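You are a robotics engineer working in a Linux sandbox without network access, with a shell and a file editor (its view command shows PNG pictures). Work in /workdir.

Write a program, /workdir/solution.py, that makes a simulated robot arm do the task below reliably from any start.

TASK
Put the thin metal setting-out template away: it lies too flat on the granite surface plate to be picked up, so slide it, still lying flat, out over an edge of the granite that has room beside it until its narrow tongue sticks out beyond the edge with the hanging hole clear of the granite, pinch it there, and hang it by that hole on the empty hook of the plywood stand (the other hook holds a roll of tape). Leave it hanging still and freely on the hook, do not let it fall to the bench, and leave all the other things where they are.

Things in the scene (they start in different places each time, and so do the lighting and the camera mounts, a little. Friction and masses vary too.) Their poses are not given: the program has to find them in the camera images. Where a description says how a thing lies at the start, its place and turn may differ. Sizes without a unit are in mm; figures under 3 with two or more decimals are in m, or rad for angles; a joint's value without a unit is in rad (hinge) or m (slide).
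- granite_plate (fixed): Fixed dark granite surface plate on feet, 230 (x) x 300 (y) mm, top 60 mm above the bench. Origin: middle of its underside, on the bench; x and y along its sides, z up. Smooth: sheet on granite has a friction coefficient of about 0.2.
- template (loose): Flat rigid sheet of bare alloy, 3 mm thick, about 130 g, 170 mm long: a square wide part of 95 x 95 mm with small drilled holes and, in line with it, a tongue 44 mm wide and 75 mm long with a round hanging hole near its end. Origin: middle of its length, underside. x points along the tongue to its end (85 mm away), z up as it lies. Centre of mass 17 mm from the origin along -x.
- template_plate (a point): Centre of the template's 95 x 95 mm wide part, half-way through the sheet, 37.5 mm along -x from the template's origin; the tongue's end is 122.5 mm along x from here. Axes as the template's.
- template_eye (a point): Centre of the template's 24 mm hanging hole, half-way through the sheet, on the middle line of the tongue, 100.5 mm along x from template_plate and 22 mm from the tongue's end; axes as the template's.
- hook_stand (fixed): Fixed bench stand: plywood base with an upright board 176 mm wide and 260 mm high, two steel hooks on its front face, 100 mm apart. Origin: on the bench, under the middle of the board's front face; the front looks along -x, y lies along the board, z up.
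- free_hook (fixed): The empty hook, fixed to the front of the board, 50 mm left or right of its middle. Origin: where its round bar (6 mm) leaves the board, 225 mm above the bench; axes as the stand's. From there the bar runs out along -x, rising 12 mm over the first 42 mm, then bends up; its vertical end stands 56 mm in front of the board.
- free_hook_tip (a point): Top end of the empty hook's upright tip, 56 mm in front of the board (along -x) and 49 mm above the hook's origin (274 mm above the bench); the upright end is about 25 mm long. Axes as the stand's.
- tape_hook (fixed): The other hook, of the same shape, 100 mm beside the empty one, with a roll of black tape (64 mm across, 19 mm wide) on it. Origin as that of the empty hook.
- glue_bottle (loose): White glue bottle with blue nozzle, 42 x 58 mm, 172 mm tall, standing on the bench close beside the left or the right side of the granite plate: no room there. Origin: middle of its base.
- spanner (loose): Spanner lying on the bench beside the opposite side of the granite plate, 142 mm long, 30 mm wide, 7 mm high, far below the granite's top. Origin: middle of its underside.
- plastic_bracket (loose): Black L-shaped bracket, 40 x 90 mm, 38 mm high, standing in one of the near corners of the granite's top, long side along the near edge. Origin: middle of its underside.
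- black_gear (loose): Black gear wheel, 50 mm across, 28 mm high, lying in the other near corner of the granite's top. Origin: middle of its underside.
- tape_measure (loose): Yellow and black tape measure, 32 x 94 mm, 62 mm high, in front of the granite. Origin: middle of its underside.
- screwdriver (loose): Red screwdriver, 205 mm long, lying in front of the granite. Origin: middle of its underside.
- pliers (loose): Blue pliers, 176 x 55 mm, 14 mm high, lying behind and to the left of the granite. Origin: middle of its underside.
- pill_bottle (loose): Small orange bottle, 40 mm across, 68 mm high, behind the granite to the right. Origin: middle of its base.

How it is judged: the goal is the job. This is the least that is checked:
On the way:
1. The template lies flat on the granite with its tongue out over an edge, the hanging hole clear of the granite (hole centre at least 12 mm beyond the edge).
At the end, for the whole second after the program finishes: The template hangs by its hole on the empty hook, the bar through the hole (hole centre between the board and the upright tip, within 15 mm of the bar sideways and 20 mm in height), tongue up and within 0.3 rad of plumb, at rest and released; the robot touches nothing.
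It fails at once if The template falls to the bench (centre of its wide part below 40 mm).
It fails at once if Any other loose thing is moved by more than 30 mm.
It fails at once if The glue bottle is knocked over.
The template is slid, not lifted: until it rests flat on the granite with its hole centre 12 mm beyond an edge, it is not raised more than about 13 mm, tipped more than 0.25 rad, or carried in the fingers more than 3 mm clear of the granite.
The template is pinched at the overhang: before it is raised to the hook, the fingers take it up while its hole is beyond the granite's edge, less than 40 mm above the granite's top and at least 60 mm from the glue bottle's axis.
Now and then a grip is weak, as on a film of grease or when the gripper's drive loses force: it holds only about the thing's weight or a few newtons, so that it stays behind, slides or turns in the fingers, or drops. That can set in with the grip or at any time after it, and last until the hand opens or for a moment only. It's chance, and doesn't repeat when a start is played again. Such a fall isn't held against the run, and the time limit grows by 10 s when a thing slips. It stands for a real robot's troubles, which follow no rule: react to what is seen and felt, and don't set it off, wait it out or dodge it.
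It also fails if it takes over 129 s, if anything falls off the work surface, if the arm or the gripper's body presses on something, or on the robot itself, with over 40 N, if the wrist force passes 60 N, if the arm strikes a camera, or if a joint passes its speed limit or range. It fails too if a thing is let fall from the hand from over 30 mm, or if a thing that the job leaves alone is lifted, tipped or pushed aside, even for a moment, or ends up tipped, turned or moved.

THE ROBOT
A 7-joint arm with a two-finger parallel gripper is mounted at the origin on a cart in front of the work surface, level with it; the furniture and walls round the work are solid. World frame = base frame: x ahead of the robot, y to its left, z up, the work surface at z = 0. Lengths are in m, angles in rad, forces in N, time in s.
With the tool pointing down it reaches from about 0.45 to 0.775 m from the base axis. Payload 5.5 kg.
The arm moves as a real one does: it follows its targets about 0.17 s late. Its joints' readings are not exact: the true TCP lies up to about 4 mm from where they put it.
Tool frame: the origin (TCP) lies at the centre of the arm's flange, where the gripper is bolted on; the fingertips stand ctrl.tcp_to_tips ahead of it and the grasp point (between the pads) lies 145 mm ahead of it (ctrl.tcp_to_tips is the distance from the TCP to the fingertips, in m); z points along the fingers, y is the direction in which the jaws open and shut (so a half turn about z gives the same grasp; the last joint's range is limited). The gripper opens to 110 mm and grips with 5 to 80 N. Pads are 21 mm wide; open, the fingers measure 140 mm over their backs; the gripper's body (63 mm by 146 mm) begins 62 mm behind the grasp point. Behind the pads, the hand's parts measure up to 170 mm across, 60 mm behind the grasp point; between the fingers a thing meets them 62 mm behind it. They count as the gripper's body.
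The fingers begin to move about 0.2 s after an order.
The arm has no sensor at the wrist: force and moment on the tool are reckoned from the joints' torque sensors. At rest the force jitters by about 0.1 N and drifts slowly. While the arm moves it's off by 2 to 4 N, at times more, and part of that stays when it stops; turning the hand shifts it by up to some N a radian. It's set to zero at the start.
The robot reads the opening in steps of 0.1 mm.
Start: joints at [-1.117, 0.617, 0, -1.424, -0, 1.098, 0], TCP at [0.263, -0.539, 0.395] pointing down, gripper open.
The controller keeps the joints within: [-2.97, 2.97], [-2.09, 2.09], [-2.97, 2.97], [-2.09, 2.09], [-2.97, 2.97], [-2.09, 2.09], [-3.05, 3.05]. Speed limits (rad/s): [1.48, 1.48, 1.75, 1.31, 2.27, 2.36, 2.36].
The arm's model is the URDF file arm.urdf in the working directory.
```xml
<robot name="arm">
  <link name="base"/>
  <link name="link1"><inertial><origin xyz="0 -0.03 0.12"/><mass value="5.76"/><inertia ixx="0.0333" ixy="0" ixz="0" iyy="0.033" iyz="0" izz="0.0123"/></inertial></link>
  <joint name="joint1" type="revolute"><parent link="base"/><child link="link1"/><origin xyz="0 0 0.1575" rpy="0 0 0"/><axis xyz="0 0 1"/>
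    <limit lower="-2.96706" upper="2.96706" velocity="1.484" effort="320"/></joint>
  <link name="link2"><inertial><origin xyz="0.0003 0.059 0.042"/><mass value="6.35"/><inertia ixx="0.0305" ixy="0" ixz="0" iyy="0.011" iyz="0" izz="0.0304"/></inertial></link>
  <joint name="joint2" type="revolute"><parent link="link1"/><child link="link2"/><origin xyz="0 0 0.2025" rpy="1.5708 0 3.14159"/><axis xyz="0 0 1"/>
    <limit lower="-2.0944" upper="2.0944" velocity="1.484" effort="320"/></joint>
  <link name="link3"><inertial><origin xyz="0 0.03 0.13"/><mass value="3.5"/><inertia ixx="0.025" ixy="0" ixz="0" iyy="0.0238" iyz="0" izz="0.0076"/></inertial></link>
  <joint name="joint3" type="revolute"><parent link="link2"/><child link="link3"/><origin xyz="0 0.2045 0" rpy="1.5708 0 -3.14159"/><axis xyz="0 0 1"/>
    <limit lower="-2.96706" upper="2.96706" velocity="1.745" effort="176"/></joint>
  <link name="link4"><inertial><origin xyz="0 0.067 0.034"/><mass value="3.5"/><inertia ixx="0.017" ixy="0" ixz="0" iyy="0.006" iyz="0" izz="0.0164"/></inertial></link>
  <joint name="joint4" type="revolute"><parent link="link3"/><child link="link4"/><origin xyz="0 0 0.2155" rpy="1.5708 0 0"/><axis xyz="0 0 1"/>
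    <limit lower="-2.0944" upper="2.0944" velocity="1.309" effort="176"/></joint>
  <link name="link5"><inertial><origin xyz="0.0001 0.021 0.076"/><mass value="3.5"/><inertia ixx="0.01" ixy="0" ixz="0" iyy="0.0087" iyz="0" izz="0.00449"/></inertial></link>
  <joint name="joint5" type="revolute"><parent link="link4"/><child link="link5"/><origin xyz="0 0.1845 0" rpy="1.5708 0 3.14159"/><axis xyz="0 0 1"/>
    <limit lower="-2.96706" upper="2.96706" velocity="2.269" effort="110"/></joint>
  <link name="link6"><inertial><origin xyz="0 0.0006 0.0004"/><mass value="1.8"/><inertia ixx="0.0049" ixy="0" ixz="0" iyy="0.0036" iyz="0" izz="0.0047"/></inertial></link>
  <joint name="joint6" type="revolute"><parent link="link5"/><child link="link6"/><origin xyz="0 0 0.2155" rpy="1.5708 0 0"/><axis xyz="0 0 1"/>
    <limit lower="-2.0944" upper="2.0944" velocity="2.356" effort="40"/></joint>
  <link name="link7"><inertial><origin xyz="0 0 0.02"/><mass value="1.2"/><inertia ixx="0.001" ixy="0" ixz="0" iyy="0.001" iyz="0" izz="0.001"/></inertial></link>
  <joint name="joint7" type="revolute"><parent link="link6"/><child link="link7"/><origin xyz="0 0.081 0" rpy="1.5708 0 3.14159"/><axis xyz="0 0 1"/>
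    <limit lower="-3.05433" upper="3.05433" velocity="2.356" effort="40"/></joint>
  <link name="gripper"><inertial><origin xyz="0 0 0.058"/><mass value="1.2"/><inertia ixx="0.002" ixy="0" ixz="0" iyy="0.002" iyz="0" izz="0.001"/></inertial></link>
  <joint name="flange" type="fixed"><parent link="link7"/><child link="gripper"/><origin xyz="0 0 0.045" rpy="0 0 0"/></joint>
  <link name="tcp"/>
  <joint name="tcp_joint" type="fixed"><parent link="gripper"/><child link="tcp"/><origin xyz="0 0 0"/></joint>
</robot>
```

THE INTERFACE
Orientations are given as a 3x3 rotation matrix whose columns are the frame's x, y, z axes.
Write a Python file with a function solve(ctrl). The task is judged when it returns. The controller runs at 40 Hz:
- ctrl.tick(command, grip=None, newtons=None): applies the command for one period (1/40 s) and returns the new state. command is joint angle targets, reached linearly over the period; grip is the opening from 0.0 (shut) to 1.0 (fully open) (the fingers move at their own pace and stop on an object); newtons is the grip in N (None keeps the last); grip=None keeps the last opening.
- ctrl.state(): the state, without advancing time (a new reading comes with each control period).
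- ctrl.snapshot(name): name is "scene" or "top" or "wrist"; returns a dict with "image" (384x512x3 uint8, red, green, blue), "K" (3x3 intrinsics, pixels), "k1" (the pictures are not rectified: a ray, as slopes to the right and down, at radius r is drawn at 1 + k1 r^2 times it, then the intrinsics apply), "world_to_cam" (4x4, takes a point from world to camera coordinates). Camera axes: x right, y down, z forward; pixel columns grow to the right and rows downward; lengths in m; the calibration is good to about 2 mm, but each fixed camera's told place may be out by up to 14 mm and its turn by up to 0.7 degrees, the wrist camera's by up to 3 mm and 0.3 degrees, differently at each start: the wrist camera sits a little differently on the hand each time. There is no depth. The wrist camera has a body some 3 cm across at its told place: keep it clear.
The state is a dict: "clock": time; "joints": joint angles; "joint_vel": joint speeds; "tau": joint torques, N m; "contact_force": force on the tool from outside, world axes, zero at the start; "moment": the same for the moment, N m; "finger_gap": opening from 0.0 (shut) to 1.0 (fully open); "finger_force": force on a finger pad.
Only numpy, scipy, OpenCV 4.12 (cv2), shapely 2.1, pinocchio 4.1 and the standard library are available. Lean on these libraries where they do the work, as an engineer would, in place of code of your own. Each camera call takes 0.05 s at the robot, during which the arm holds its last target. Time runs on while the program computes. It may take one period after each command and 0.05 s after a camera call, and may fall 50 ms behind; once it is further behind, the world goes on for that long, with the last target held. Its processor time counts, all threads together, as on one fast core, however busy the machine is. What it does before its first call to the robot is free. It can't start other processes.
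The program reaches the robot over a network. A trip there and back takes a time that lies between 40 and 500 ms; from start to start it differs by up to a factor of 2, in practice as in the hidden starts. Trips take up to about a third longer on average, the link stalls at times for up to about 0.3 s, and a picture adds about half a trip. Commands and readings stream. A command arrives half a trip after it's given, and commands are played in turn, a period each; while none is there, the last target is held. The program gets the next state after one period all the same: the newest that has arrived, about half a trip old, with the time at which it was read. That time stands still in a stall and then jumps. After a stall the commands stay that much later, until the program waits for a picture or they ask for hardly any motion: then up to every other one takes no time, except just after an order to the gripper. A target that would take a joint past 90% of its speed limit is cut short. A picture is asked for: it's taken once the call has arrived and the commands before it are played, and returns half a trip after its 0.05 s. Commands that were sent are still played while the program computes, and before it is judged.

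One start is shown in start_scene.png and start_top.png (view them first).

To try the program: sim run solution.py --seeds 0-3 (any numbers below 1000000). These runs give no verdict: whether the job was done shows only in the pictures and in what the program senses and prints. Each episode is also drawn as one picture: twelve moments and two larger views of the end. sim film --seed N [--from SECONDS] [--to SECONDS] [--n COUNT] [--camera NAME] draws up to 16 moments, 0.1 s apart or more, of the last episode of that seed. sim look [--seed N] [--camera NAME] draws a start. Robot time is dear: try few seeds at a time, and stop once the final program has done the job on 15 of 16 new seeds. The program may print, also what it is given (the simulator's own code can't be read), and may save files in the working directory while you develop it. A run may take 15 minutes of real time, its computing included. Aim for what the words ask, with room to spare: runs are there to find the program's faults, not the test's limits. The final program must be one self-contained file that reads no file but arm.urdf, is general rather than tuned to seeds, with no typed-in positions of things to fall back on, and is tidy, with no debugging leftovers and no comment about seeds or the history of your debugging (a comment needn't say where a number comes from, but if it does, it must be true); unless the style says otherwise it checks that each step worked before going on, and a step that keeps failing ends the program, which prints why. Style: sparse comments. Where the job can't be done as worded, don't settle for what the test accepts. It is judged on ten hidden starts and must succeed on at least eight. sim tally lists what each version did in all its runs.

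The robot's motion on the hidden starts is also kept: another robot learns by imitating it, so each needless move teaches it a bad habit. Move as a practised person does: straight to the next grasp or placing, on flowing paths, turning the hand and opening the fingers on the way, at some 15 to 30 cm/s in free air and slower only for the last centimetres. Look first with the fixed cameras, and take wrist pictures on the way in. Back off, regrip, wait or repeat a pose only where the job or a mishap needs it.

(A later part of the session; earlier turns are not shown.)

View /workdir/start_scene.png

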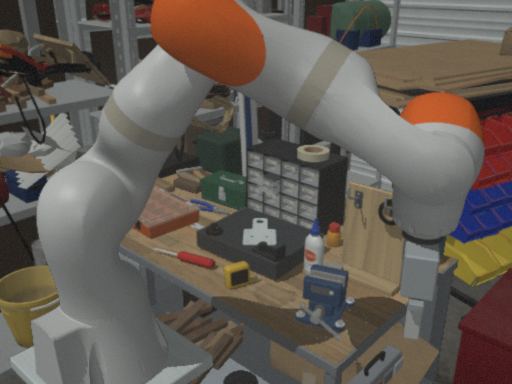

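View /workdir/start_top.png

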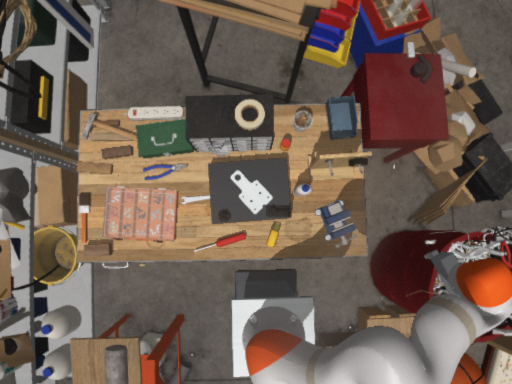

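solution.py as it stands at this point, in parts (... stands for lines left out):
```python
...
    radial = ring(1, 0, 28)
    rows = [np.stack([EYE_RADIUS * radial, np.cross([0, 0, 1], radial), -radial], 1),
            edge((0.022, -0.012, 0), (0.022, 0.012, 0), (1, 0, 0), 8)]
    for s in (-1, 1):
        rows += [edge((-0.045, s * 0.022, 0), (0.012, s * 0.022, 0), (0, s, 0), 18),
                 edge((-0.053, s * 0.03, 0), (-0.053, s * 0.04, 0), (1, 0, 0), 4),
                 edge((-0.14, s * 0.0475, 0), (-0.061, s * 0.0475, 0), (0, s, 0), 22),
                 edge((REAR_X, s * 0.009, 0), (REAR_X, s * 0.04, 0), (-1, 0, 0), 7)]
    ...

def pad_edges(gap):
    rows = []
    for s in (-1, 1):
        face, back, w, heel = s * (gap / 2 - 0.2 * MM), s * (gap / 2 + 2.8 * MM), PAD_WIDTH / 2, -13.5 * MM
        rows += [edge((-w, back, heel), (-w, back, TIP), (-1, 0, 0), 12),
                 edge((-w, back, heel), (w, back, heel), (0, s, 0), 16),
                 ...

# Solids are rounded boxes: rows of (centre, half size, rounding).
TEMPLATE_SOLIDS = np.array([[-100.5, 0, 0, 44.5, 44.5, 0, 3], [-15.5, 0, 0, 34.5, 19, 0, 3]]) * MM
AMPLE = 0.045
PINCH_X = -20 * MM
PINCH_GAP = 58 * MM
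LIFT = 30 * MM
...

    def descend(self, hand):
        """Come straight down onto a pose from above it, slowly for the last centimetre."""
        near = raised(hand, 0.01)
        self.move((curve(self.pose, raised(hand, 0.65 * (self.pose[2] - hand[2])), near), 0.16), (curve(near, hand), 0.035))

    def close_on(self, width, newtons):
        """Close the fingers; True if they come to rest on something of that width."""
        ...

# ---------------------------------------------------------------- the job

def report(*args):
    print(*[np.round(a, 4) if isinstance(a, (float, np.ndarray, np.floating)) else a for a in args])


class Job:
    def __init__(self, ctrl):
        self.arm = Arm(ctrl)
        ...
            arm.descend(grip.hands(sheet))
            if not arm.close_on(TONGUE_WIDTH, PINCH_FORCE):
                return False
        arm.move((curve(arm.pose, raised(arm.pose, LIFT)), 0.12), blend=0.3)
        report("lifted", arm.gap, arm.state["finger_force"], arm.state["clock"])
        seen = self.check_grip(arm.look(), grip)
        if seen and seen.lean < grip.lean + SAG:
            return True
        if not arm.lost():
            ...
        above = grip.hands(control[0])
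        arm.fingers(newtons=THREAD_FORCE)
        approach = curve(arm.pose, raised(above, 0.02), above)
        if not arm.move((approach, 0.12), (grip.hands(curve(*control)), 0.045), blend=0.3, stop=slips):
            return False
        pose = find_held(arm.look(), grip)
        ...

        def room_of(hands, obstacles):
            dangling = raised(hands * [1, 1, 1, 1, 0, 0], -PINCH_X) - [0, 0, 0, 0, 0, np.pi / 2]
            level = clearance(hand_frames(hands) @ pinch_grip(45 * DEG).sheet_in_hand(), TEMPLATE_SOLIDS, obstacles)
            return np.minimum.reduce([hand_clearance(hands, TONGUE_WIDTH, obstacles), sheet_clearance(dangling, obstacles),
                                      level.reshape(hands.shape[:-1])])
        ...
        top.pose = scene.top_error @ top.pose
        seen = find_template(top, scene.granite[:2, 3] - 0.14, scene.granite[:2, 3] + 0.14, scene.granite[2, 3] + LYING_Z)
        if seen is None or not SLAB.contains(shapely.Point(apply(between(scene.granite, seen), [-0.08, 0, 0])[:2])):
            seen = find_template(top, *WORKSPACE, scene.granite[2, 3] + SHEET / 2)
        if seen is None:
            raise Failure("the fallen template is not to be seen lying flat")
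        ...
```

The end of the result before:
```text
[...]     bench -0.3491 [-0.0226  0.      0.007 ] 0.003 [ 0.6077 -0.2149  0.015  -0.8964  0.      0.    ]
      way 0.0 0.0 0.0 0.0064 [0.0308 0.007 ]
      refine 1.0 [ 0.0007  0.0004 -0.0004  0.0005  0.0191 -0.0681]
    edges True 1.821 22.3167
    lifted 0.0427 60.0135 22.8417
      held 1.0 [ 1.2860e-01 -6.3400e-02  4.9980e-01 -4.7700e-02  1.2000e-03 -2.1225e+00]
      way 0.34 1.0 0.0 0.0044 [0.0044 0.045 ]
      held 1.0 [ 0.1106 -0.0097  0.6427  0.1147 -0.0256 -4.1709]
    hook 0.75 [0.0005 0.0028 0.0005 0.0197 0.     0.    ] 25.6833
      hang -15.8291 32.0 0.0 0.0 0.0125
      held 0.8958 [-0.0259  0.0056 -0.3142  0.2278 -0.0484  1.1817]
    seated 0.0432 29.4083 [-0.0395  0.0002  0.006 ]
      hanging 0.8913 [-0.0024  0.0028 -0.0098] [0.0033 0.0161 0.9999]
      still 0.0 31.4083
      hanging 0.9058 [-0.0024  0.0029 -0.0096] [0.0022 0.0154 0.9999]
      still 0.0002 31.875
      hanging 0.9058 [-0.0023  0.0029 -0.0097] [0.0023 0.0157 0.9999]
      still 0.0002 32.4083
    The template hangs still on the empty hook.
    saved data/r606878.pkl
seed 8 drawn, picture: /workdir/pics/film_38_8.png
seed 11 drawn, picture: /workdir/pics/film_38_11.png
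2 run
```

```bash
cd /workdir && cp solution.py solution_dbg.py && python - <<'EOF'
import re
s=open('solution.py').read()
s=s.replace("if seen and seen.lean < grip.lean + SAG:","if seen and (on_bench(sheet) or seen.lean < grip.lean + SAG):")
a=s.index("def report("); b=s.index("class Job:"); s=s[:a]+s[b:]
s=''.join(l for l in s.splitlines(True) if not l.strip().startswith('report('))
open('solution.py','w').write(s)
EOF
awk 'length>120{print NR": "$0}' solution.py; python -m pyflakes solution.py 2>&1 | head
```

```text
328:     pose, share = fit(view, view.metal, template_edges, pose @ frame(0.063, 0, z), (0.01, 0.01, 0, 0.1, 0, 0), spans=(span, span / 2, 2))
358:     x, twist, roll, swing = grid(np.arange(-0.044, -0.003, 0.002), np.arange(-0.45, 0.46, 0.15), [-0.06, 0, 0.06], [-0.1, 0, 0.1]).T
425:             parts = [(dark, rim(shape.buffer(-inset), 0.008, 0.07), 1), (dark, rim(shape.buffer(0.003), 0.008, 0.07), -1)]
438:     pose, score = search(top, [(cap, ring(0.012, 0.068), 1), (cap, ring(0.028, 0.068), -1)], corner - 0.1, corner + 0.1, [0])
458:     blocks = ((-0.034, -0.024, 0, 0.024), 0.006, 0.106), ((-0.034, -0.036, 0, 0.036), 0.012, 0.085), ((-0.125, -0.044, -0.04, 0.044), 0.012, 0.11)
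459:     return np.vstack([balls(pose, rim(shapely.box(*corners), step, z)) for corners, step, z in blocks]) if score > 1.3 else np.empty((0, 4))
499:         slab = np.vstack([rim(SLAB, 0.015, GRANITE_TOP), grid(*(np.arange(0.02 - h, h, 0.03) for h in GRANITE_HALF), [GRANITE_TOP])])
533:         turns, places, room = poses[first:first + 128, :3, :3], poses[first:first + 128, :3, 3], least[first:first + 128]
554:     least = np.minimum(clearance(T, hand_solids(gap), obstacles), clearance(fork, np.array([[0, 0, 0, 0, 0, 0, 0.055]]), obstacles))
611:         x, z, slope, yaw, tilt = np.broadcast_arrays(x * MM, z * MM, slope * DEG, twist_share * twist, roll_share * roll)
643:     back, lean, bulge, early = grid([0.05, 0.065, 0.085], np.array([38, 48, 58]) * DEG, [-0.012, 0, 0.012], [0, 0.15, 0.3]).T
667:     plates = np.c_[apply(scene.granite, np.c_[x, zero, zero + LYING_Z]), heading(scene.granite) + side * (np.pi / 2 + skew), zero, zero]
691:     ahead, across, early, along, late = grid([0, 0.02, 0.04], [-0.025, 0, 0.025], [0.03, 0.3], [0.2, 0.6], [0.55, 0.9]).T
717:     points = curve(start[:3], via(start, a, 0), via(goal + 0.15 * (start - goal) * [1, 1, 0, 0, 0, 0], b, 0.01), goal[:3], samples=22)
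784:     return np.column_stack([np.convolve(np.interp(ticks, clock, joint), window / window.sum(), "valid") for joint in path.T])
827:         self.order = round(delay / PERIOD), {"grip": None if gap is None else min(gap / FULL_GAP, 1.0), "newtons": newtons}
875:         self.move((curve(self.pose, raised(hand, 0.65 * (self.pose[2] - hand[2])), near), 0.16), (curve(near, hand), 0.035))
885:             return self.gap < width - 0.004 or self.holds(width) and len(recent) > 1 and np.ptp(list(recent.values())) < 0.0003
901:         start = best_start(view, -view.grey, lambda _: pads, hand @ frames(grid(shifts, shifts, shifts[::2], [0], [0], [0])))
915:             view.hide(apply(view.hand, grid([-0.012, 0.012], s * (self.gap / 2 + np.array([0, 0.016])), [-0.07, TIP + MM])))
953:         way = plan_way(self.scene, self.arm.pose, hand, lambda hands, obstacles: hand_clearance(hands, gap, obstacles), margin)
960:         self.go(hands[np.minimum(hand_clearance(hands, gap, self.scene.all_obstacles()), 0.02).argmax()], gap, margin=0.045)
978:         granite, share = fit(view, view.cool, granite_edges, scene.granite, (0.002, 0.002, 0, 0.012, 0, 0), spans=(8, 4, 2))
1080:         start = best_start(view, view.metal, scene.hook_edges, scene.hook @ frames(grid(shifts, shifts, [0], yaws, [0], [0])))
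1081:         hook, share = fit(view, view.metal, scene.hook_edges, scene.hook, (0.01, 0.01, 0.002, 0.06, 0, 0), start, spans=(4, 3, 2))
1091:             return np.minimum(sheet_clearance(sheets, obstacles), hand_clearance(grip.hands(sheets), TONGUE_WIDTH, obstacles))
1161:             return np.minimum.reduce([hand_clearance(hands, TONGUE_WIDTH, obstacles), sheet_clearance(dangling, obstacles),
1178:         seen = find_template(top, scene.granite[:2, 3] - 0.14, scene.granite[:2, 3] + 0.14, scene.granite[2, 3] + LYING_Z)
```

```bash
cd /workdir && python - <<'EOF'
s=open('solution.py').read()
def rep(old,new,n=1):
    global s
    assert s.count(old)==n,(s.count(old),old)
    s=s.replace(old,new)
rep('''    pose, share = fit(view, view.metal, template_edges, pose @ frame(0.063, 0, z), (0.01, 0.01, 0, 0.1, 0, 0), spans=(span, span / 2, 2))
''','''    pose, share = fit(view, view.metal, template_edges, pose @ frame(0.063, 0, z), (0.01, 0.01, 0, 0.1, 0, 0),
                      spans=(span, span / 2, 2))
''')
rep('''    x, twist, roll, swing = grid(np.arange(-0.044, -0.003, 0.002), np.arange(-0.45, 0.46, 0.15), [-0.06, 0, 0.06], [-0.1, 0, 0.1]).T
''','''    x, twist, roll, swing = grid(np.arange(-0.044, -0.003, 0.002), np.arange(-0.45, 0.46, 0.15),
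                                 [-0.06, 0, 0.06], [-0.1, 0, 0.1]).T
''')
rep('''            parts = [(dark, rim(shape.buffer(-inset), 0.008, 0.07), 1), (dark, rim(shape.buffer(0.003), 0.008, 0.07), -1)]
''','''            parts = [(dark, rim(shape.buffer(-inset), 0.008, 0.07), 1),
                     (dark, rim(shape.buffer(0.003), 0.008, 0.07), -1)]
''')
rep('''    pose, score = search(top, [(cap, ring(0.012, 0.068), 1), (cap, ring(0.028, 0.068), -1)], corner - 0.1, corner + 0.1, [0])
''','''    parts = [(cap, ring(0.012, 0.068), 1), (cap, ring(0.028, 0.068), -1)]
    pose, score = search(top, parts, corner - 0.1, corner + 0.1, [0])
''')
rep('''    blocks = ((-0.034, -0.024, 0, 0.024), 0.006, 0.106), ((-0.034, -0.036, 0, 0.036), 0.012, 0.085), ((-0.125, -0.044, -0.04, 0.044), 0.012, 0.11)
    return np.vstack([balls(pose, rim(shapely.box(*corners), step, z)) for corners, step, z in blocks]) if score > 1.3 else np.empty((0, 4))
''','''    outline = np.vstack([rim(shapely.box(-0.034, -0.024, 0, 0.024), 0.006, 0.106),
                         rim(shapely.box(-0.034, -0.036, 0, 0.036), 0.012, 0.085),
                         rim(shapely.box(-0.125, -0.044, -0.04, 0.044), 0.012, 0.11)])
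    return balls(pose, outline) if score > 1.3 else np.empty((0, 4))
''')
rep('''        slab = np.vstack([rim(SLAB, 0.015, GRANITE_TOP), grid(*(np.arange(0.02 - h, h, 0.03) for h in GRANITE_HALF), [GRANITE_TOP])])
''','''        face = grid(*(np.arange(0.02 - half, half, 0.03) for half in GRANITE_HALF), [GRANITE_TOP])
        slab = np.vstack([rim(SLAB, 0.015, GRANITE_TOP), face])
''')
rep('''        turns, places, room = poses[first:first + 128, :3, :3], poses[first:first + 128, :3, 3], least[first:first + 128]
''','''        batch = slice(first, first + 128)
        turns, places, room = poses[batch, :3, :3], poses[batch, :3, 3], least[batch]
''')
rep('''    least = np.minimum(clearance(T, hand_solids(gap), obstacles), clearance(fork, np.array([[0, 0, 0, 0, 0, 0, 0.055]]), obstacles))
''','''    least = np.minimum(clearance(T, hand_solids(gap), obstacles), clearance(fork, FORK_SOLID, obstacles))
''')
rep("AMPLE = 0.045\n","FORK_SOLID = np.array([[0, 0, 0, 0, 0, 0, 55]]) * MM\nAMPLE = 0.045\n")
rep('''        x, z, slope, yaw, tilt = np.broadcast_arrays(x * MM, z * MM, slope * DEG, twist_share * twist, roll_share * roll)
        control.append(np.c_[apply(hook, np.c_[x, 0 * x, z]), heading(hook) + yaw, tilt, -slope])
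''','''        x, y, z, slope, yaw, tilt = np.broadcast_arrays(x, 0, z, slope, twist_share * twist, roll_share * roll)
        control.append(np.c_[apply(hook, np.c_[x, y, z] * MM), heading(hook) + yaw, tilt, -slope * DEG])
''')
rep('''    back, lean, bulge, early = grid([0.05, 0.065, 0.085], np.array([38, 48, 58]) * DEG, [-0.012, 0, 0.012], [0, 0.15, 0.3]).T
''','''    back, lean, bulge, early = grid([0.05, 0.065, 0.085], np.array([38, 48, 58]) * DEG,
                                    [-0.012, 0, 0.012], [0, 0.15, 0.3]).T
''')
rep('''    plates = np.c_[apply(scene.granite, np.c_[x, zero, zero + LYING_Z]), heading(scene.granite) + side * (np.pi / 2 + skew), zero, zero]
''','''    yaw = heading(scene.granite) + side * (np.pi / 2 + skew)
    plates = np.c_[apply(scene.granite, np.c_[x, zero, zero + LYING_Z]), yaw, zero, zero]
''')
rep('''    ahead, across, early, along, late = grid([0, 0.02, 0.04], [-0.025, 0, 0.025], [0.03, 0.3], [0.2, 0.6], [0.55, 0.9]).T
''','''    ahead, across, early, along, late = grid([0, 0.02, 0.04], [-0.025, 0, 0.025],
                                             [0.03, 0.3], [0.2, 0.6], [0.55, 0.9]).T
''')
rep('''    points = curve(start[:3], via(start, a, 0), via(goal + 0.15 * (start - goal) * [1, 1, 0, 0, 0, 0], b, 0.01), goal[:3], samples=22)
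''','''    near_goal = goal[:3] + 0.15 * (start - goal)[:3] * [1, 1, 0]
    points = curve(start[:3], via(start, a, 0), via(near_goal, b, 0.01), goal[:3], samples=22)
''')
rep('''    return np.column_stack([np.convolve(np.interp(ticks, clock, joint), window / window.sum(), "valid") for joint in path.T])
''','''    return np.column_stack([np.convolve(np.interp(ticks, clock, joint), window / window.sum(), "valid")
                            for joint in path.T])
''')
rep('''        self.order = round(delay / PERIOD), {"grip": None if gap is None else min(gap / FULL_GAP, 1.0), "newtons": newtons}
''','''        grip = None if gap is None else min(gap / FULL_GAP, 1.0)
        self.order = round(delay / PERIOD), {"grip": grip, "newtons": newtons}
''')
rep('''        near = raised(hand, 0.01)
        self.move((curve(self.pose, raised(hand, 0.65 * (self.pose[2] - hand[2])), near), 0.16), (curve(near, hand), 0.035))
''','''        above, near = raised(hand, 0.65 * (self.pose[2] - hand[2])), raised(hand, 0.01)
        self.move((curve(self.pose, above, near), 0.16), (curve(near, hand), 0.035))
''')
rep('''            return self.gap < width - 0.004 or self.holds(width) and len(recent) > 1 and np.ptp(list(recent.values())) < 0.0003
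''','''            steady = len(recent) > 1 and np.ptp(list(recent.values())) < 0.0003
            return self.gap < width - 0.004 or self.holds(width) and steady
''')
rep('''        start = best_start(view, -view.grey, lambda _: pads, hand @ frames(grid(shifts, shifts, shifts[::2], [0], [0], [0])))
''','''        trials = hand @ frames(grid(shifts, shifts, shifts[::2], [0], [0], [0]))
        start = best_start(view, -view.grey, lambda _: pads, trials)
''')
rep('''        for s in (-1, 1):
            view.hide(apply(view.hand, grid([-0.012, 0.012], s * (self.gap / 2 + np.array([0, 0.016])), [-0.07, TIP + MM])))
''','''        finger = grid([-0.012, 0.012], [self.gap / 2, self.gap / 2 + 0.016], [-0.07, TIP + MM])
        for s in (-1, 1):
            view.hide(apply(view.hand, finger * [1, s, 1]))
''')
rep('''        way = plan_way(self.scene, self.arm.pose, hand, lambda hands, obstacles: hand_clearance(hands, gap, obstacles), margin)
''','''        way = plan_way(self.scene, self.arm.pose, hand,
                       lambda hands, obstacles: hand_clearance(hands, gap, obstacles), margin)
''')
rep('''        self.go(hands[np.minimum(hand_clearance(hands, gap, self.scene.all_obstacles()), 0.02).argmax()], gap, margin=0.045)
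''','''        room = hand_clearance(hands, gap, self.scene.all_obstacles())
        self.go(hands[np.minimum(room, 0.02).argmax()], gap, margin=AMPLE)
''')
rep('''        granite, share = fit(view, view.cool, granite_edges, scene.granite, (0.002, 0.002, 0, 0.012, 0, 0), spans=(8, 4, 2))
''','''        granite, share = fit(view, view.cool, granite_edges, scene.granite, (0.002, 0.002, 0, 0.012, 0, 0),
                             spans=(8, 4, 2))
''')
rep('''        start = best_start(view, view.metal, scene.hook_edges, scene.hook @ frames(grid(shifts, shifts, [0], yaws, [0], [0])))
        hook, share = fit(view, view.metal, scene.hook_edges, scene.hook, (0.01, 0.01, 0.002, 0.06, 0, 0), start, spans=(4, 3, 2))
''','''        trials = scene.hook @ frames(grid(shifts, shifts, [0], yaws, [0], [0]))
        hook, share = fit(view, view.metal, scene.hook_edges, scene.hook, (0.01, 0.01, 0.002, 0.06, 0, 0),
                          best_start(view, view.metal, scene.hook_edges, trials), spans=(4, 3, 2))
''')
rep('''            return np.minimum(sheet_clearance(sheets, obstacles), hand_clearance(grip.hands(sheets), TONGUE_WIDTH, obstacles))
''','''            return np.minimum(sheet_clearance(sheets, obstacles),
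                              hand_clearance(grip.hands(sheets), TONGUE_WIDTH, obstacles))
''')
rep('''            return np.minimum.reduce([hand_clearance(hands, TONGUE_WIDTH, obstacles), sheet_clearance(dangling, obstacles),
                                      level.reshape(hands.shape[:-1])])
''','''            return np.min([hand_clearance(hands, TONGUE_WIDTH, obstacles), sheet_clearance(dangling, obstacles),
                           slanted.reshape(hands.shape[:-1])], 0)
''')
rep("            level = clearance(hand_frames(hands) @","            slanted = clearance(hand_frames(hands) @")
rep('''        seen = find_template(top, scene.granite[:2, 3] - 0.14, scene.granite[:2, 3] + 0.14, scene.granite[2, 3] + LYING_Z)
''','''        middle, bench = scene.granite[:2, 3], scene.granite[2, 3]
        seen = find_template(top, middle - 0.14, middle + 0.14, bench + LYING_Z)
''')
rep("*WORKSPACE, scene.granite[2, 3] + SHEET / 2)","*WORKSPACE, bench + SHEET / 2)")
rep("raised(arm.pose, LIFT)), 0.12), blend=0.3)","raised(arm.pose, LIFT)), 0.15), blend=0.3)")
rep("(approach, 0.12)","(approach, 0.15)")
open('solution.py','w').write(s)
EOF
awk 'length>120{print NR": "$0}' solution.py; sed -n 1,50p solution.py; sed -n 505,1220p solution.py
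```

```text
"""Slide the template over an edge of the granite, pinch its tongue and hang it on the empty hook."""
import cv2
import numpy as np
import pinocchio as pin
import shapely
import shapely.affinity
from scipy.interpolate import BSpline
from scipy.optimize import least_squares
from scipy.spatial.transform import Rotation

cv2.setNumThreads(1)
MM = 1e-3
DEG = np.pi / 180
PERIOD = 1 / 40

# The template's frame has its origin at the eye, half-way through the sheet, and x along the tongue.
SHEET = 3 * MM
EYE_RADIUS = 12 * MM
TONGUE_WIDTH = 44 * MM
PLATE_WIDTH = 95 * MM
PLATE_X = -100.5 * MM
REAR_X = -148 * MM
OUTLINE = shapely.union(shapely.box(REAR_X, -0.0475, -0.053, 0.0475), shapely.box(-0.06, -0.022, 0.022, 0.022))

GRANITE_HALF = np.array([0.115, 0.15])
GRANITE_TOP = 0.06
SLAB = shapely.box(*-GRANITE_HALF, *GRANITE_HALF)
LYING_Z = GRANITE_TOP + SHEET / 2
HOOK_Z = 0.225
HOOK_LINE = np.array([[-4, 0, 1.1], [-42, 0, 12], [-50.5, 0, 16], [-56, 0, 25], [-56, 0, 45.5]]) * MM
BAR_SLOPE = 12 / 42
BAR_RADIUS = 3 * MM
WORKSPACE = np.array([[0.35, -0.5], [0.8, 0.5]])

# The hand's frame has the tool's axes and its origin at the grasp point; the camera is on its -x side.
GRASP_REACH = 0.145
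WRIST_BACK = 0.271
TIP = 12.5 * MM
PAD_WIDTH = 21 * MM
FULL_GAP = 0.11
JOINT_RANGE = np.array([2.97, 2.09, 2.97, 2.09, 2.97, 2.09, 3.05])
JOINT_SPEED = np.array([1.48, 1.48, 1.75, 1.31, 2.27, 2.36, 2.36])
SHOULDER = np.array([0, 0, 0.36])
SHORTEST_REACH = 0.42  # shoulder to wrist, just inside the elbow's range
KNOCK = 35.0
SLIDE_FORCE, PINCH_FORCE, THREAD_FORCE = 6.0, 60.0, 26.0
ELBOW = -0.6  # joint 3: an elbow leaning left keeps the wrist off its singularity at the hook


class Failure(Exception):
        face = grid(*(np.arange(0.02 - half, half, 0.03) for half in GRANITE_HALF), [GRANITE_TOP])
        slab = np.vstack([rim(SLAB, 0.015, GRANITE_TOP), face])
        return np.vstack([self.obstacles(), balls(self.granite, slab)])

    def overhang(self, sheets, x=0.0, y=0.0):
        """How far a point of the flat template lies beyond the free edge."""
        points = (between(self.granite, frames(sheets)) @ [x, y, 0, 1])[:, :2]
        return self.free_side * points[:, 1] - GRANITE_HALF[1]


# ---------------------------------------------------------------- planning

# Solids are rounded boxes: rows of (centre, half size, rounding).
TEMPLATE_SOLIDS = np.array([[-100.5, 0, 0, 44.5, 44.5, 0, 3], [-15.5, 0, 0, 34.5, 19, 0, 3]]) * MM
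FORK_SOLID = np.array([[0, 0, 0, 0, 0, 0, 55]]) * MM
AMPLE = 0.045
PINCH_X = -20 * MM
PINCH_GAP = 58 * MM
LIFT = 30 * MM
SAG = 7 * DEG
EDGE_HOLDS = (-72 * MM, PLATE_WIDTH), (-95 * MM, PLATE_WIDTH), (-120 * MM, PLATE_WIDTH), (-33 * MM, TONGUE_WIDTH)
SKIM = 1.2 * MM  # fingertips above the surface when they hold the edges of the lying sheet


def hand_solids(gap):
    y = gap / MM / 2
    return np.array([[0, y + 7.5, -25, 11, 7.5, 37.5, 0], [0, -y - 7.5, -25, 11, 7.5, 37.5, 0],
                     [0, 0, -103.5, 31.5, max(73, y + 30), 41.5, 0], [-76, 4, -125, 10, 10, 10, 8],
                     [0, 0, -188, 0, 0, 0, 56], [0, 0, -271, 0, 0, 0, 80]]) * MM


def clearance(poses, solids, obstacles):
    """For each pose (4x4) of the solids, their least distance from the obstacles, up to AMPLE."""
    least = np.full(len(poses), AMPLE, np.float32)
    poses, obstacles = poses.astype(np.float32), obstacles.astype(np.float32)
    for first in range(0, len(poses), 128):
        batch = slice(first, first + 128)
        turns, places, room = poses[batch, :3, :3], poses[batch, :3, 3], least[batch]
        for solid in solids.astype(np.float32):
            centres, extents = turns @ solid[:3] + places, np.abs(turns) @ solid[3:6] + solid[6] + AMPLE
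            close = obstacles[((obstacles[:, :3] + obstacles[:, 3:] > (centres - extents).min(0))
                               & (obstacles[:, :3] - obstacles[:, 3:] < (centres + extents).max(0))).all(1)]
            if len(close):
                axes = turns.transpose(2, 0, 1)
                beyond = np.abs(axes @ close[:, :3].T - (axes * centres).sum(2, keepdims=True)) - solid[3:6, None, None]
                distance = np.sqrt((np.maximum(beyond, 0) ** 2).sum(0)) + np.minimum(beyond.max(0), 0)
                np.minimum(room, (distance - close[:, 3]).min(1) - solid[6], out=room)
    return least


def hand_clearance(hands, gap, obstacles):
    """Clearance of the hand, the wrist and the forearm's fork to the right of the wrist."""
    T = hand_frames(hands)
    wrist = T[:, :3, 3] - WRIST_BACK * T[:, :3, 2]
    bearing = np.arctan2(wrist[:, 1], wrist[:, 0]) + ELBOW / 2
    forearm = np.c_[np.cos(bearing), np.sin(bearing), np.full(len(T), -0.7)]
    fork = T.copy()
    fork[:, :3, 3] = wrist + 0.055 * unit(np.cross(T[:, :3, 2], forearm))
    least = np.minimum(clearance(T, hand_solids(gap), obstacles), clearance(fork, FORK_SOLID, obstacles))
    reachable = np.linalg.norm(wrist - SHOULDER, axis=1) > SHORTEST_REACH
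    return np.where(reachable, least, -1.0).reshape(np.shape(hands)[:-1])


def sheet_clearance(sheets, obstacles):
    return clearance(frames(sheets), TEMPLATE_SOLIDS, obstacles).reshape(np.shape(sheets)[:-1])


class Grip:
    """How the template sits in the hand: the eye in the hand's frame, and the hand's lean towards the tongue's end."""

    def __init__(self, eye, lean):
        self.eye, self.lean = np.asarray(eye), lean

    @classmethod
    def at(cls, x, depth, lean=0.0):
        """Held at x along the sheet, which crosses the pads `depth` ahead of their middle."""
        return cls([x * np.cos(lean), 0, depth + x * np.sin(lean)], lean)

    def sheet_in_hand(self):
        return frame(*self.eye, 0, 0, np.pi - self.lean)

    def pads(self):
        """The middle of the pads in the template's frame."""
        return np.linalg.inv(self.sheet_in_hand())[:3, 3]

    def sheet(self, hand):
        return pose_of(hand_frames(hand)[0] @ self.sheet_in_hand())

    def hands(self, sheets):
        hands = np.multiply(sheets, [1, 1, 1, 1, 1, -1]) - [0, 0, 0, 0, 0, self.lean]
        hands[..., :3] -= (hand_frames(hands)[:, :3, :3] @ self.eye).reshape(hands[..., :3].shape)
        return hands


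def pinch_grip(lean):
    return Grip.at(PINCH_X, 2 * MM, lean)


def skim_grip(x, lean=0.0, deeper=0.0):
    lowest = TIP * np.cos(lean) + PAD_WIDTH / 2 * abs(np.sin(lean))
    return Grip.at(x, (lowest + SKIM - SHEET / 2 - deeper) / np.cos(lean), lean)


def threading(hook, twist, roll, lag):
    """Control poses of the template from above the hook's tip to its seat on the bar.

    Twist turns it about the upright, roll swings its wide part sideways, and lag delays its swing down to plumb.
    """
    seat = -26 - 26 * np.sin(twist)
    rest = seat_height(seat * MM) / MM
    steps = [(-56, 58, 40, 0.7, 1), (-56, 42, 40, 0.7, 1), (-55.5, 27, 44, 0.7, 1), (-50.5, 18, 56 - 6 * lag, 0.8, 1),
             (-43, 14.5, 72 - 16 * lag, 0.9, 1), (seat - 3, rest + 13, 83 - 19 * lag, 1, 1),
             (seat, rest + 10, 88 - 6 * lag, 1, 0.5), (seat, rest + 2, 89, 1, 0)]
    control = []
    for x, z, slope, twist_share, roll_share in steps:
        x, y, z, slope, yaw, tilt = np.broadcast_arrays(x, 0, z, slope, twist_share * twist, roll_share * roll)
        control.append(np.c_[apply(hook, np.c_[x, y, z] * MM), heading(hook) + yaw, tilt, -slope * DEG])
    return np.array(control)


def plan_hang(scene, grip, reaches):
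    """The plainest threading that keeps clear and in reach, and its clearance."""
    for rolls, lags in ([0], [0]), ([-20, -10, 0, 10], [0, 0.5, 1]):
        twist, roll, lag = grid(np.arange(-8, 33, 4) * DEG, np.array(rolls) * DEG, lags).T
        control = threading(scene.hook, twist, roll, lag)
        sheets = curve(*control, samples=25)
        hands = grip.hands(sheets[::2])
        room = np.minimum(hand_clearance(hands, PINCH_GAP, scene.obstacles()).min(0),
                          sheet_clearance(sheets, scene.obstacles(with_hook=False)).min(0) + 0.002)
        merit = np.minimum(room, 0.012) - 0.003 * (np.abs(twist) + np.abs(roll)) - 0.0005 * lag
        best = next((i for i in np.argsort(-merit)[:12] if reaches(hands[::2, i])), None)
        if best is not None and room[best] > 0.01:
            break
    if best is None:
        return None, -1.0
    return control[:, best], room[best]


def plan_hop(scene, start, goal):
    """From a hold on the lying template straight up, then across to above the pinch."""
    up = np.r_[start[:2], goal[2:]]
    hands = curve(start, up, (up + goal) / 2 - np.outer([0, 0.015, 0.03], [1, 0, 0, 0, 0, 0]), goal)
    return hands[:, np.minimum(hand_clearance(hands, PINCH_GAP, scene.obstacles()).min(0), 0.008).argmax()]


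def plan_retreat(scene, hand):
    """The open hand's way back and up from the hook, to where the camera sees the whole template."""
    back, lean, bulge, early = grid([0.05, 0.065, 0.085], np.array([38, 48, 58]) * DEG,
                                    [-0.012, 0, 0.012], [0, 0.15, 0.3]).T
    goals = shifted(np.tile(np.r_[apply(scene.hook, [0, 0, 0.042]), hand[3], 0, 0], (len(back), 1)), -back)
    goals[:, 5] = lean
    middles = (hand + goals) / 2 + np.outer(bulge, [1, 0, 1, 0, 0, 0]) - np.outer(early, [0, 0, 0, 0, 0, 1])
    hands = curve(hand, middles, goals, samples=12)
    room = np.minimum(hand_clearance(hands[1:], PINCH_GAP, scene.obstacles()), 0.012).sum(0)
    return hands[:, (room + 0.01 * (back - np.abs(bulge)) - 0.001 * (early + np.abs(lean - 48 * DEG))).argmax()]


def grip_room(scene, sheets, grip, gap):
    """Clearance for the open hand at a grip on the lying template and a little above it."""
    hands = grip.hands(sheets)
    return hand_clearance(np.stack([hands, raised(hands, LIFT)]), gap, scene.obstacles()).min(0)


def finger_room(scene, sheets):
    """How far beyond the granite's edge the open fingers stand at the pinch."""
    return np.minimum(*(scene.overhang(sheets, PINCH_X - 0.014, s * (PINCH_GAP / 2 + 0.015)) for s in (-1, 1)))


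def plan_overhang(scene, reaches):
    """Where to leave the template at the free edge, and how far to lean the hand to pinch it there."""
    x, skew = grid(np.arange(-0.03, 0.066, 0.005), np.arange(0, 0.46, 0.15)).T
    side, zero = scene.free_side, np.zeros(len(x))
    yaw = heading(scene.granite) + side * (np.pi / 2 + skew)
    plates = np.c_[apply(scene.granite, np.c_[x, zero, zero + LYING_Z]), yaw, zero, zero]
    sheets = shifted(plates, -PLATE_X)
    sheets[:, :3] += np.outer(0.008 - finger_room(scene, sheets), side * scene.granite[:3, 1])
    slide_room = np.max([grip_room(scene, sheets, skim_grip(at), FULL_GAP) for at, _ in EDGE_HOLDS[:3:2]], 0)
    common = np.minimum(sheet_clearance(sheets, scene.obstacles()), slide_room)
    options = []
    for lean in np.array([0, 10, 20]) * DEG:
        room = np.minimum(common, grip_room(scene, sheets, pinch_grip(lean), PINCH_GAP))
        hang_room = plan_hang(scene, pinch_grip(lean), reaches)[1]
        merit = np.minimum(room, 0.022) + min(hang_room, 0.012) + 0.012 * lean - 0.004 * skew - 0.02 * x
        options.append((merit.max(), room[merit.argmax()], sheets[merit.argmax()], lean))
    _, room, sheet, lean = max(options, key=lambda option: option[0])
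    if room < 0:
        raise Failure("there is no room for the hand beside the granite's free edge")
    return sheet, lean


def plan_slide(scene, sheet, goal):
    """How to hold the lying template, the opening to come down with, and its path over the granite."""
    obstacles = scene.obstacles()
    rooms = [grip_room(scene, np.array([sheet, goal]), skim_grip(at), width + 0.012).min() for at, width in EDGE_HOLDS]
    at, width = EDGE_HOLDS[np.minimum(rooms, [0.015, 0.015, 0.015, 0.008]).argmax()]
    grip = skim_grip(at)
    start, end = shifted(sheet, PLATE_X), shifted(goal, PLATE_X)
    ahead, across, early, along, late = grid([0, 0.02, 0.04], [-0.025, 0, 0.025],
                                             [0.03, 0.3], [0.2, 0.6], [0.55, 0.9]).T
    first, second = np.tile(start, (2, len(ahead), 1))
    first[:, :3] += np.c_[ahead, across] @ scene.granite[:3, :2].T
    first[:, 3] += early * (end[3] - start[3])
    second[:, :3] = first[:, :3] + along[:, None] * (end[:3] - first[:, :3])
    second[:, :3] += np.outer((end[:3] - second[:, :3]) @ scene.granite[:3, 0], scene.granite[:3, 0]) * 0.6
    second[:, 3] += late * (end[3] - start[3])
    plates = curve(start, first, second, end, samples=20)
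    sheets = shifted(plates, -PLATE_X)
    room = np.minimum(sheet_clearance(sheets, obstacles), hand_clearance(grip.hands(sheets), width, obstacles))
    travel = np.r_[[0 * ahead], np.linalg.norm(np.diff(plates[..., :2], axis=0), axis=2).cumsum(0)]
    shortfall = np.maximum(np.minimum(room[0] + 0.4 * travel, 0.015) - room, 0).max(0)
    best = (10 * shortfall + travel[-1]).argmin()
    if room[:, best].min() < min(room[0, 0] - 0.002, 0):
        raise Failure("there is no clear way to slide the template to the edge")
    return grip, width, sheets[:, best]


def plan_way(scene, start, goal, room_of, margin=0.025):
    """The shortest of several arched paths between two poses that keeps a margin in room_of(poses, obstacles)."""
    level, a, b = grid([0, 0.18, 0.26, 0.34], range(3), range(3)).T

    def via(pose, choice, rise):
        sidesteps = 0.05 * np.array([[0, 0], [-1, 0], unit(scene.granite[:2, 3] - pose[:2])])
        return np.c_[pose[:2] + sidesteps[choice.astype(int)], np.maximum(level, pose[2] + rise)]

    near_goal = goal[:3] + 0.15 * (start - goal)[:3] * [1, 1, 0]
    points = curve(start[:3], via(start, a, 0), via(near_goal, b, 0.01), goal[:3], samples=22)
    travel = np.linalg.norm(np.diff(points, axis=0, prepend=points[:1]), axis=2).cumsum(0)
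    share = (1 - np.cos(np.pi * travel / travel[-1]))[..., None] / 2
    poses = np.concatenate([points, start[3:] + share * (goal - start)[3:]], -1)
    room = room_of(poses, scene.all_obstacles())
    wanted = np.minimum(np.minimum(room[0] + 0.15 * travel, room[-1] + 0.15 * (travel[-1] - travel)), margin)
    best = (10 * np.maximum(wanted - room, 0).max(0) + travel[-1]).argmin()
    if room[:, best].min() < min(room[0, 0], room[-1, 0], 0) - 0.002:
        raise Failure("there is no clear way for the hand")
    return poses[:, best]


def plan_lay_down(scene, sheet, lean):
    """Hand poses that stand a dangling template on its rear edge and swing it down flat at the overhang."""
    slope, length = np.linspace(np.pi / 2, 0, 20), PINCH_X - REAR_X
    end = raised(pinch_grip(lean).hands(sheet), 2 * MM)
    options = []
    for most in np.array([40, 20, 0, -20]) * DEG:
        hands = shifted(np.tile(end, (len(slope), 1)), length * (np.cos(slope) - 1))
        hands[:, 2] += (length - 3 * MM) * np.sin(slope)
        hands[:, 5] = -np.interp(slope, [20 * DEG, 65 * DEG], [lean, most])
        options.append(hands)
    return max(options, key=lambda hands: min(hand_clearance(hands, TONGUE_WIDTH, scene.obstacles()).min(), 0.006))


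# ---------------------------------------------------------------- the arm
< truncated lines 302-452 >
...o(self, gap):
        self.fingers(gap, 20)
        if not self.wait(3.0, lambda: self.gap > gap - 0.005):
            raise Failure("the fingers do not open")

    def calibrate_camera(self):
        """At rest, place the wrist camera on the hand by its picture of the pads."""
        view = View(self.ctrl.snapshot("wrist"))
        hand = self.kinematics.hand(self.q)
        pads = pad_edges(self.gap)
        shifts = np.arange(-6, 6.1, 1) * MM
        trials = hand @ frames(grid(shifts, shifts, shifts[::2], [0], [0], [0]))
        start = best_start(view, -view.grey, lambda _: pads, trials)
        seen, share = fit(view, -view.grey, lambda _: pads, hand, (0.003, 0.003, 0.003, 0, 0, 0), start, spans=(3, 2))
        if share < 0.4:
            raise Failure("the wrist camera does not show the pads")
        self.mount_told, self.mount = between(hand, view.pose), between(seen, view.pose)

    def look(self, settle=0.1):
        """A wrist picture with the gripper masked out; its `hand` is where the hand stood."""
        self.wait(settle)
        view = View(self.ctrl.snapshot("wrist"))
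        self.state = self.ctrl.state()
        view.hand = view.pose @ np.linalg.inv(self.mount_told)
        view.pose = view.hand @ self.mount
        finger = grid([-0.012, 0.012], [self.gap / 2, self.gap / 2 + 0.016], [-0.07, TIP + MM])
        for s in (-1, 1):
            view.hide(apply(view.hand, finger * [1, s, 1]))
        view.hide(apply(view.hand, grid([-0.033, 0.03], [-0.085, 0.085], [-0.071])))
        view.free[:3] = view.free[:, :3] = view.free[:, -3:] = 0
        return view


# ---------------------------------------------------------------- the job

class Job:
    def __init__(self, ctrl):
        self.arm = Arm(ctrl)
        self.ctrl = ctrl
        self.home = self.arm.pose
        self.scene = self.overhang = self.lean = None

    def run(self):
        sheet = self.survey()
        for _ in range(5):
            if on_bench(sheet):
                sheet, grip = self.reach_to_bench(sheet)
            else:
                sheet, grip = self.bring_to_edge(sheet), pinch_grip(self.lean)
            if not self.take_up(sheet, grip):
                print("The template did not come up squarely; taking it again.")
                sheet = self.let_go(sheet, grip)
            elif self.hang(grip):
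                print("The template hangs still on the empty hook.")
                return
            elif self.arm.lost():
                print("The template has dropped; looking for it.")
                sheet = self.find_fallen()
            else:
                print("The template has moved in the fingers; laying it down to take it again.")
                sheet = self.lay_down()
        raise Failure("the template keeps slipping")

    def go(self, hand, gap, margin=0.025):
        self.arm.fingers(gap, 20)
        way = plan_way(self.scene, self.arm.pose, hand,
                       lambda hands, obstacles: hand_clearance(hands, gap, obstacles), margin)
        self.arm.move((way, 0.3), blend=0.6)

    def hover(self, seen):
        """Go above the template as the top camera shows it, and find it with the wrist camera."""
        gap = PLATE_WIDTH + 0.012
        hands = np.array([raised(skim_grip(-0.085).hands(flat_pose(seen)), z) for z in (0.075, 0.12, 0.18, 0.26)])
        room = hand_clearance(hands, gap, self.scene.all_obstacles())
        self.go(hands[np.minimum(room, 0.02).argmax()], gap, margin=AMPLE)
        for _ in range(2):
            view = self.arm.look()
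            sheet = refine_template(view, seen, 0.04)
            if sheet is not None:
                return view, flat_pose(sheet)
        raise Failure("the wrist camera does not show the template lying flat")

    def survey(self):
        """Find everything from above, then tie that picture to the arm by one from the wrist."""
        top = View(self.ctrl.snapshot("top"))
        scene = self.scene = Scene(top)
        seen = find_template(top, scene.granite[:2, 3] - 0.1, scene.granite[:2, 3] + 0.1, LYING_Z)
        if seen is None:
            raise Failure("the template is not to be seen on the granite")
        self.arm.calibrate_camera()
        view, sheet = self.hover(seen)
        scene.correct(frames(sheet)[0] @ np.linalg.inv(seen))
        granite, share = fit(view, view.cool, granite_edges, scene.granite, (0.002, 0.002, 0, 0.012, 0, 0),
                             spans=(8, 4, 2))
        if share > 0.3:
            scene.correct(granite @ np.linalg.inv(scene.granite))
        self.overhang, self.lean = plan_overhang(scene, self.arm.reaches)
        return sheet

    def hold_edges(self, hand, width, newtons):
        """Close on the edges of the lying sheet, the fingertips just clear of what it lies on."""
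        arm = self.arm
        arm.descend(hand)
        free = arm.force[2]
        for _ in range(4):
            held = arm.close_on(width, newtons)
            pressing = arm.force[2] - free > 6
            if held and not pressing:
                return
            if not pressing:
                arm.open_to(width + 0.012)
            arm.move((curve(arm.pose, raised(arm.pose, (0.8 if pressing else -1.2) * MM)), 0.01), blend=0.1)
            arm.wait(0.8 * pressing)
        raise Failure("the fingertips do not find the template's edges")

    def bring_to_edge(self, sheet):
        """Slide the template until its tongue stands out over the free edge with room for the pinch."""
        arm, scene = self.arm, self.scene
        for slides in range(4):
            if finger_room(scene, sheet)[0] > 0.003 and grip_room(scene, sheet, pinch_grip(self.lean), PINCH_GAP) > 0:
                return sheet
            if slides == 3:
                raise Failure("the template does not follow the fingers to the edge")
            goal = np.r_[self.overhang[:2], sheet[2], self.overhang[3:]]
            grip, width, sheets = plan_slide(scene, sheet, goal)
            hands = grip.hands(sheets)
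            arm.fingers(width + 0.012)
            self.hold_edges(hands[0], width, SLIDE_FORCE)
            # Sinking a little on the way keeps the sheet's weight on the granite.
            hands[:, 2] = arm.pose[2] - np.minimum(np.arange(len(hands)), 3) * 0.1 * MM
            arm.move((hands, 0.11))
            sheet = self.let_go(goal, pinch_grip(self.lean), width)

    def reach_to_bench(self, sheet):
        """Go to just above the tongue of the fallen template; its pose as seen from there, and the grip."""
        obstacles = self.scene.all_obstacles()

        def room(grip):
            hands = [raised(grip.hands(sheet), z) for z in (0, 0.03, 0.06)]
            return min(hand_clearance(hands, PINCH_GAP, obstacles).min(), 0.003)

        spare = np.clip(sheet[2] - 0.004, 0, 0.008)
        choices = grid([spare, spare / 2, 0], np.array([0, -10, -20]) * DEG, np.array([-20, -12, -5]) * MM)
        grip = max((skim_grip(x, lean, deeper) for deeper, lean, x in choices), key=room)
        if room(grip) < 0:
            raise Failure("the template has fallen where the hand cannot reach it")
        self.go(raised(grip.hands(sheet), LIFT), PINCH_GAP)
        pose = refine_template(self.arm.look(), frames(sheet)[0], 0.008)
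        if pose is None:
            raise Failure("the wrist camera does not show the fallen template")
        return pose_of(pose), grip

    def let_go(self, sheet, grip, width=TONGUE_WIDTH):
        """Release the lying template, rise to above the pinch, and see where it lies."""
        arm = self.arm
        arm.open_to(width + 0.013)
        arm.fingers(PINCH_GAP, delay=0.25)
        arm.move((plan_hop(self.scene, arm.pose, raised(grip.hands(sheet), LIFT)), 0.15))
        view = arm.look()
        pose = refine_template(view, frames(sheet)[0], 0.008)
        if pose is None:
            pose = refine_template(view, frames(sheet)[0], 0.04, 0.4)
        return self.find_fallen() if pose is None else np.r_[pose[:2, 3], sheet[2], heading(pose), 0, 0]

    def check_grip(self, view, grip):
        """The grip as the picture shows it, or None if the template is no longer well between the pads."""
        pose = None if self.arm.faltering() else find_held(view, grip)
        if pose is None:
            return None
        local = between(view.hand, pose)
        seen = Grip(local[:3, 3], np.arctan2(-local[2, 0], -local[0, 0]))
        return seen if np.linalg.norm(seen.pads() - grip.pads()) < 0.007 else None

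    def take_up(self, sheet, grip):
        """Pinch the tongue and lift a little; if the template does not follow, set it back."""
        arm = self.arm
        arm.fingers(PINCH_GAP)
        if on_bench(sheet):
            self.hold_edges(grip.hands(sheet), TONGUE_WIDTH, PINCH_FORCE)
        else:
            arm.descend(grip.hands(sheet))
            if not arm.close_on(TONGUE_WIDTH, PINCH_FORCE):
                return False
        arm.move((curve(arm.pose, raised(arm.pose, LIFT)), 0.15), blend=0.3)
        seen = self.check_grip(arm.look(), grip)
        if seen and (on_bench(sheet) or seen.lean < grip.lean + SAG):
            return True
        if not arm.lost():
            arm.retrace()
        return False

    def refine_hook(self, view, grip):
        scene = self.scene
        view.hide(apply(view.hand @ grip.sheet_in_hand(), grid([-0.05, 0.023], [-0.023, 0.023], [0])))
        shifts, yaws = np.arange(-12, 12.1, 1.2) * MM, np.linspace(-0.08, 0.08, 5)
        trials = scene.hook @ frames(grid(shifts, shifts, [0], yaws, [0], [0]))
        hook, share = fit(view, view.metal, scene.hook_edges, scene.hook, (0.01, 0.01, 0.002, 0.06, 0, 0),
                          best_start(view, view.metal, scene.hook_edges, trials), spans=(4, 3, 2))
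        if share < 0.4:
            raise Failure("the wrist camera does not show the empty hook")
        scene.hook = hook

    def carry(self, grip):
        """Bring the template before the hook; False if the grip falters on the way."""
        arm, scene = self.arm, self.scene

        def room_of(sheets, obstacles):
            return np.minimum(sheet_clearance(sheets, obstacles),
                              hand_clearance(grip.hands(sheets), TONGUE_WIDTH, obstacles))

        before = np.r_[apply(scene.hook, [-0.102, 0.02, 0.095]), heading(scene.hook), 0, -grip.lean - 20 * DEG]
        way = plan_way(scene, grip.sheet(arm.pose), before, room_of)
        return arm.move((grip.hands(way), 0.25), blend=0.6, stop=arm.faltering)

    def thread(self, control, grip):
        """Pass the eye over the hook's tip and along the bar; True if the picture shows it there."""
        arm, hook = self.arm, self.scene.hook

        def slips():
            eye = apply(between(hook, arm.kinematics.hand(arm.state["joints"])), grip.eye)
            return arm.faltering() if eye[2] > HOOK_LINE[-1, 2] else arm.lost()

        above = grip.hands(control[0])
        arm.fingers(newtons=THREAD_FORCE)
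        approach = curve(arm.pose, raised(above, 0.02), above)
        if not arm.move((approach, 0.15), (grip.hands(curve(*control)), 0.045), blend=0.3, stop=slips):
            return False
        pose = find_held(arm.look(), grip)
        return pose is not None and on_hook(pose, hook)

    def hang(self, grip):
        """Carry the template to the hook, thread it on and let go; False if it has to be taken anew."""
        arm, arrived = self.arm, False
        for _ in range(4):
            arrived = arrived or self.carry(grip)
            if arm.faltering():
                return False
            view = arm.look()
            grip = self.check_grip(view, grip)
            if grip is None:
                return False
            if arrived:
                self.refine_hook(view, grip)
                control, room = plan_hang(self.scene, grip, arm.reaches)
                if room < 0.003 and abs(grip.lean - self.lean) > SAG:
                    return False
                if room < -0.002:
                    raise Failure("there is no room to hang the template")
                if self.thread(control, grip) or arm.lost():
                    arm.open_to(PINCH_GAP)
                    arm.move((plan_retreat(self.scene, arm.pose), 0.15))
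                    return self.hangs_still()
                arm.retrace()
            print("The template may have slipped; looking at it again.")
        return False

    def hangs_still(self):
        """Watch the template until it is at rest on the hook; False if it is not there."""
        corners, misses = [], 0
        for pause in np.tile([0.1, 0.05, 0.2], 20):
            pose = find_hanging(self.arm.look(pause), self.scene.hook)
            if pose is None:
                misses += 1
                if misses == 4 and not corners:
                    return False
                continue
            corners.append(apply(pose, grid([REAR_X], [-PLATE_WIDTH / 2, PLATE_WIDTH / 2], [0])))
            if len(corners) > 2 and np.ptp(corners[-3:], axis=0).max() < 0.001:
                return True
        raise Failure("the template is on the hook but does not come to rest")

    def lay_down(self):
        """Put the template, however it has turned in the fingers, back at the overhang."""
        arm = self.arm

        def room_of(hands, obstacles):
            dangling = raised(hands * [1, 1, 1, 1, 0, 0], -PINCH_X) - [0, 0, 0, 0, 0, np.pi / 2]
            slanted = clearance(hand_frames(hands) @ pinch_grip(45 * DEG).sheet_in_hand(), TEMPLATE_SOLIDS, obstacles)
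            return np.min([hand_clearance(hands, TONGUE_WIDTH, obstacles), sheet_clearance(dangling, obstacles),
                           slanted.reshape(hands.shape[:-1])], 0)

        arc = plan_lay_down(self.scene, self.overhang, self.lean)
        above = raised(arc[0], 0.025)
        if arm.move((plan_way(self.scene, arm.pose, above, room_of), 0.2), blend=0.6, stop=arm.lost):
            arm.fingers(newtons=5)
            if arm.move((curve(above, arc[0]), 0.05), (arc, 0.08), stop=arm.lost):
                return self.let_go(self.overhang, pinch_grip(self.lean))
        return self.find_fallen()

    def find_fallen(self):
        """Clear the top camera's view, and find the template on the granite or on the bench."""
        scene = self.scene
        self.go(self.home, PINCH_GAP)
        top = View(self.ctrl.snapshot("top"))
        top.pose = scene.top_error @ top.pose
        middle, bench = scene.granite[:2, 3], scene.granite[2, 3]
        seen = find_template(top, middle - 0.14, middle + 0.14, bench + LYING_Z)
        if seen is None or not SLAB.contains(shapely.Point(apply(between(scene.granite, seen), [-0.08, 0, 0])[:2])):
            seen = find_template(top, *WORKSPACE, bench + SHEET / 2)
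        if seen is None:
            raise Failure("the fallen template is not to be seen lying flat")
        return self.hover(seen)[1]


def solve(ctrl):
    try:
        Job(ctrl).run()
    except Failure as failure:
        print("Stopped:", failure)
```

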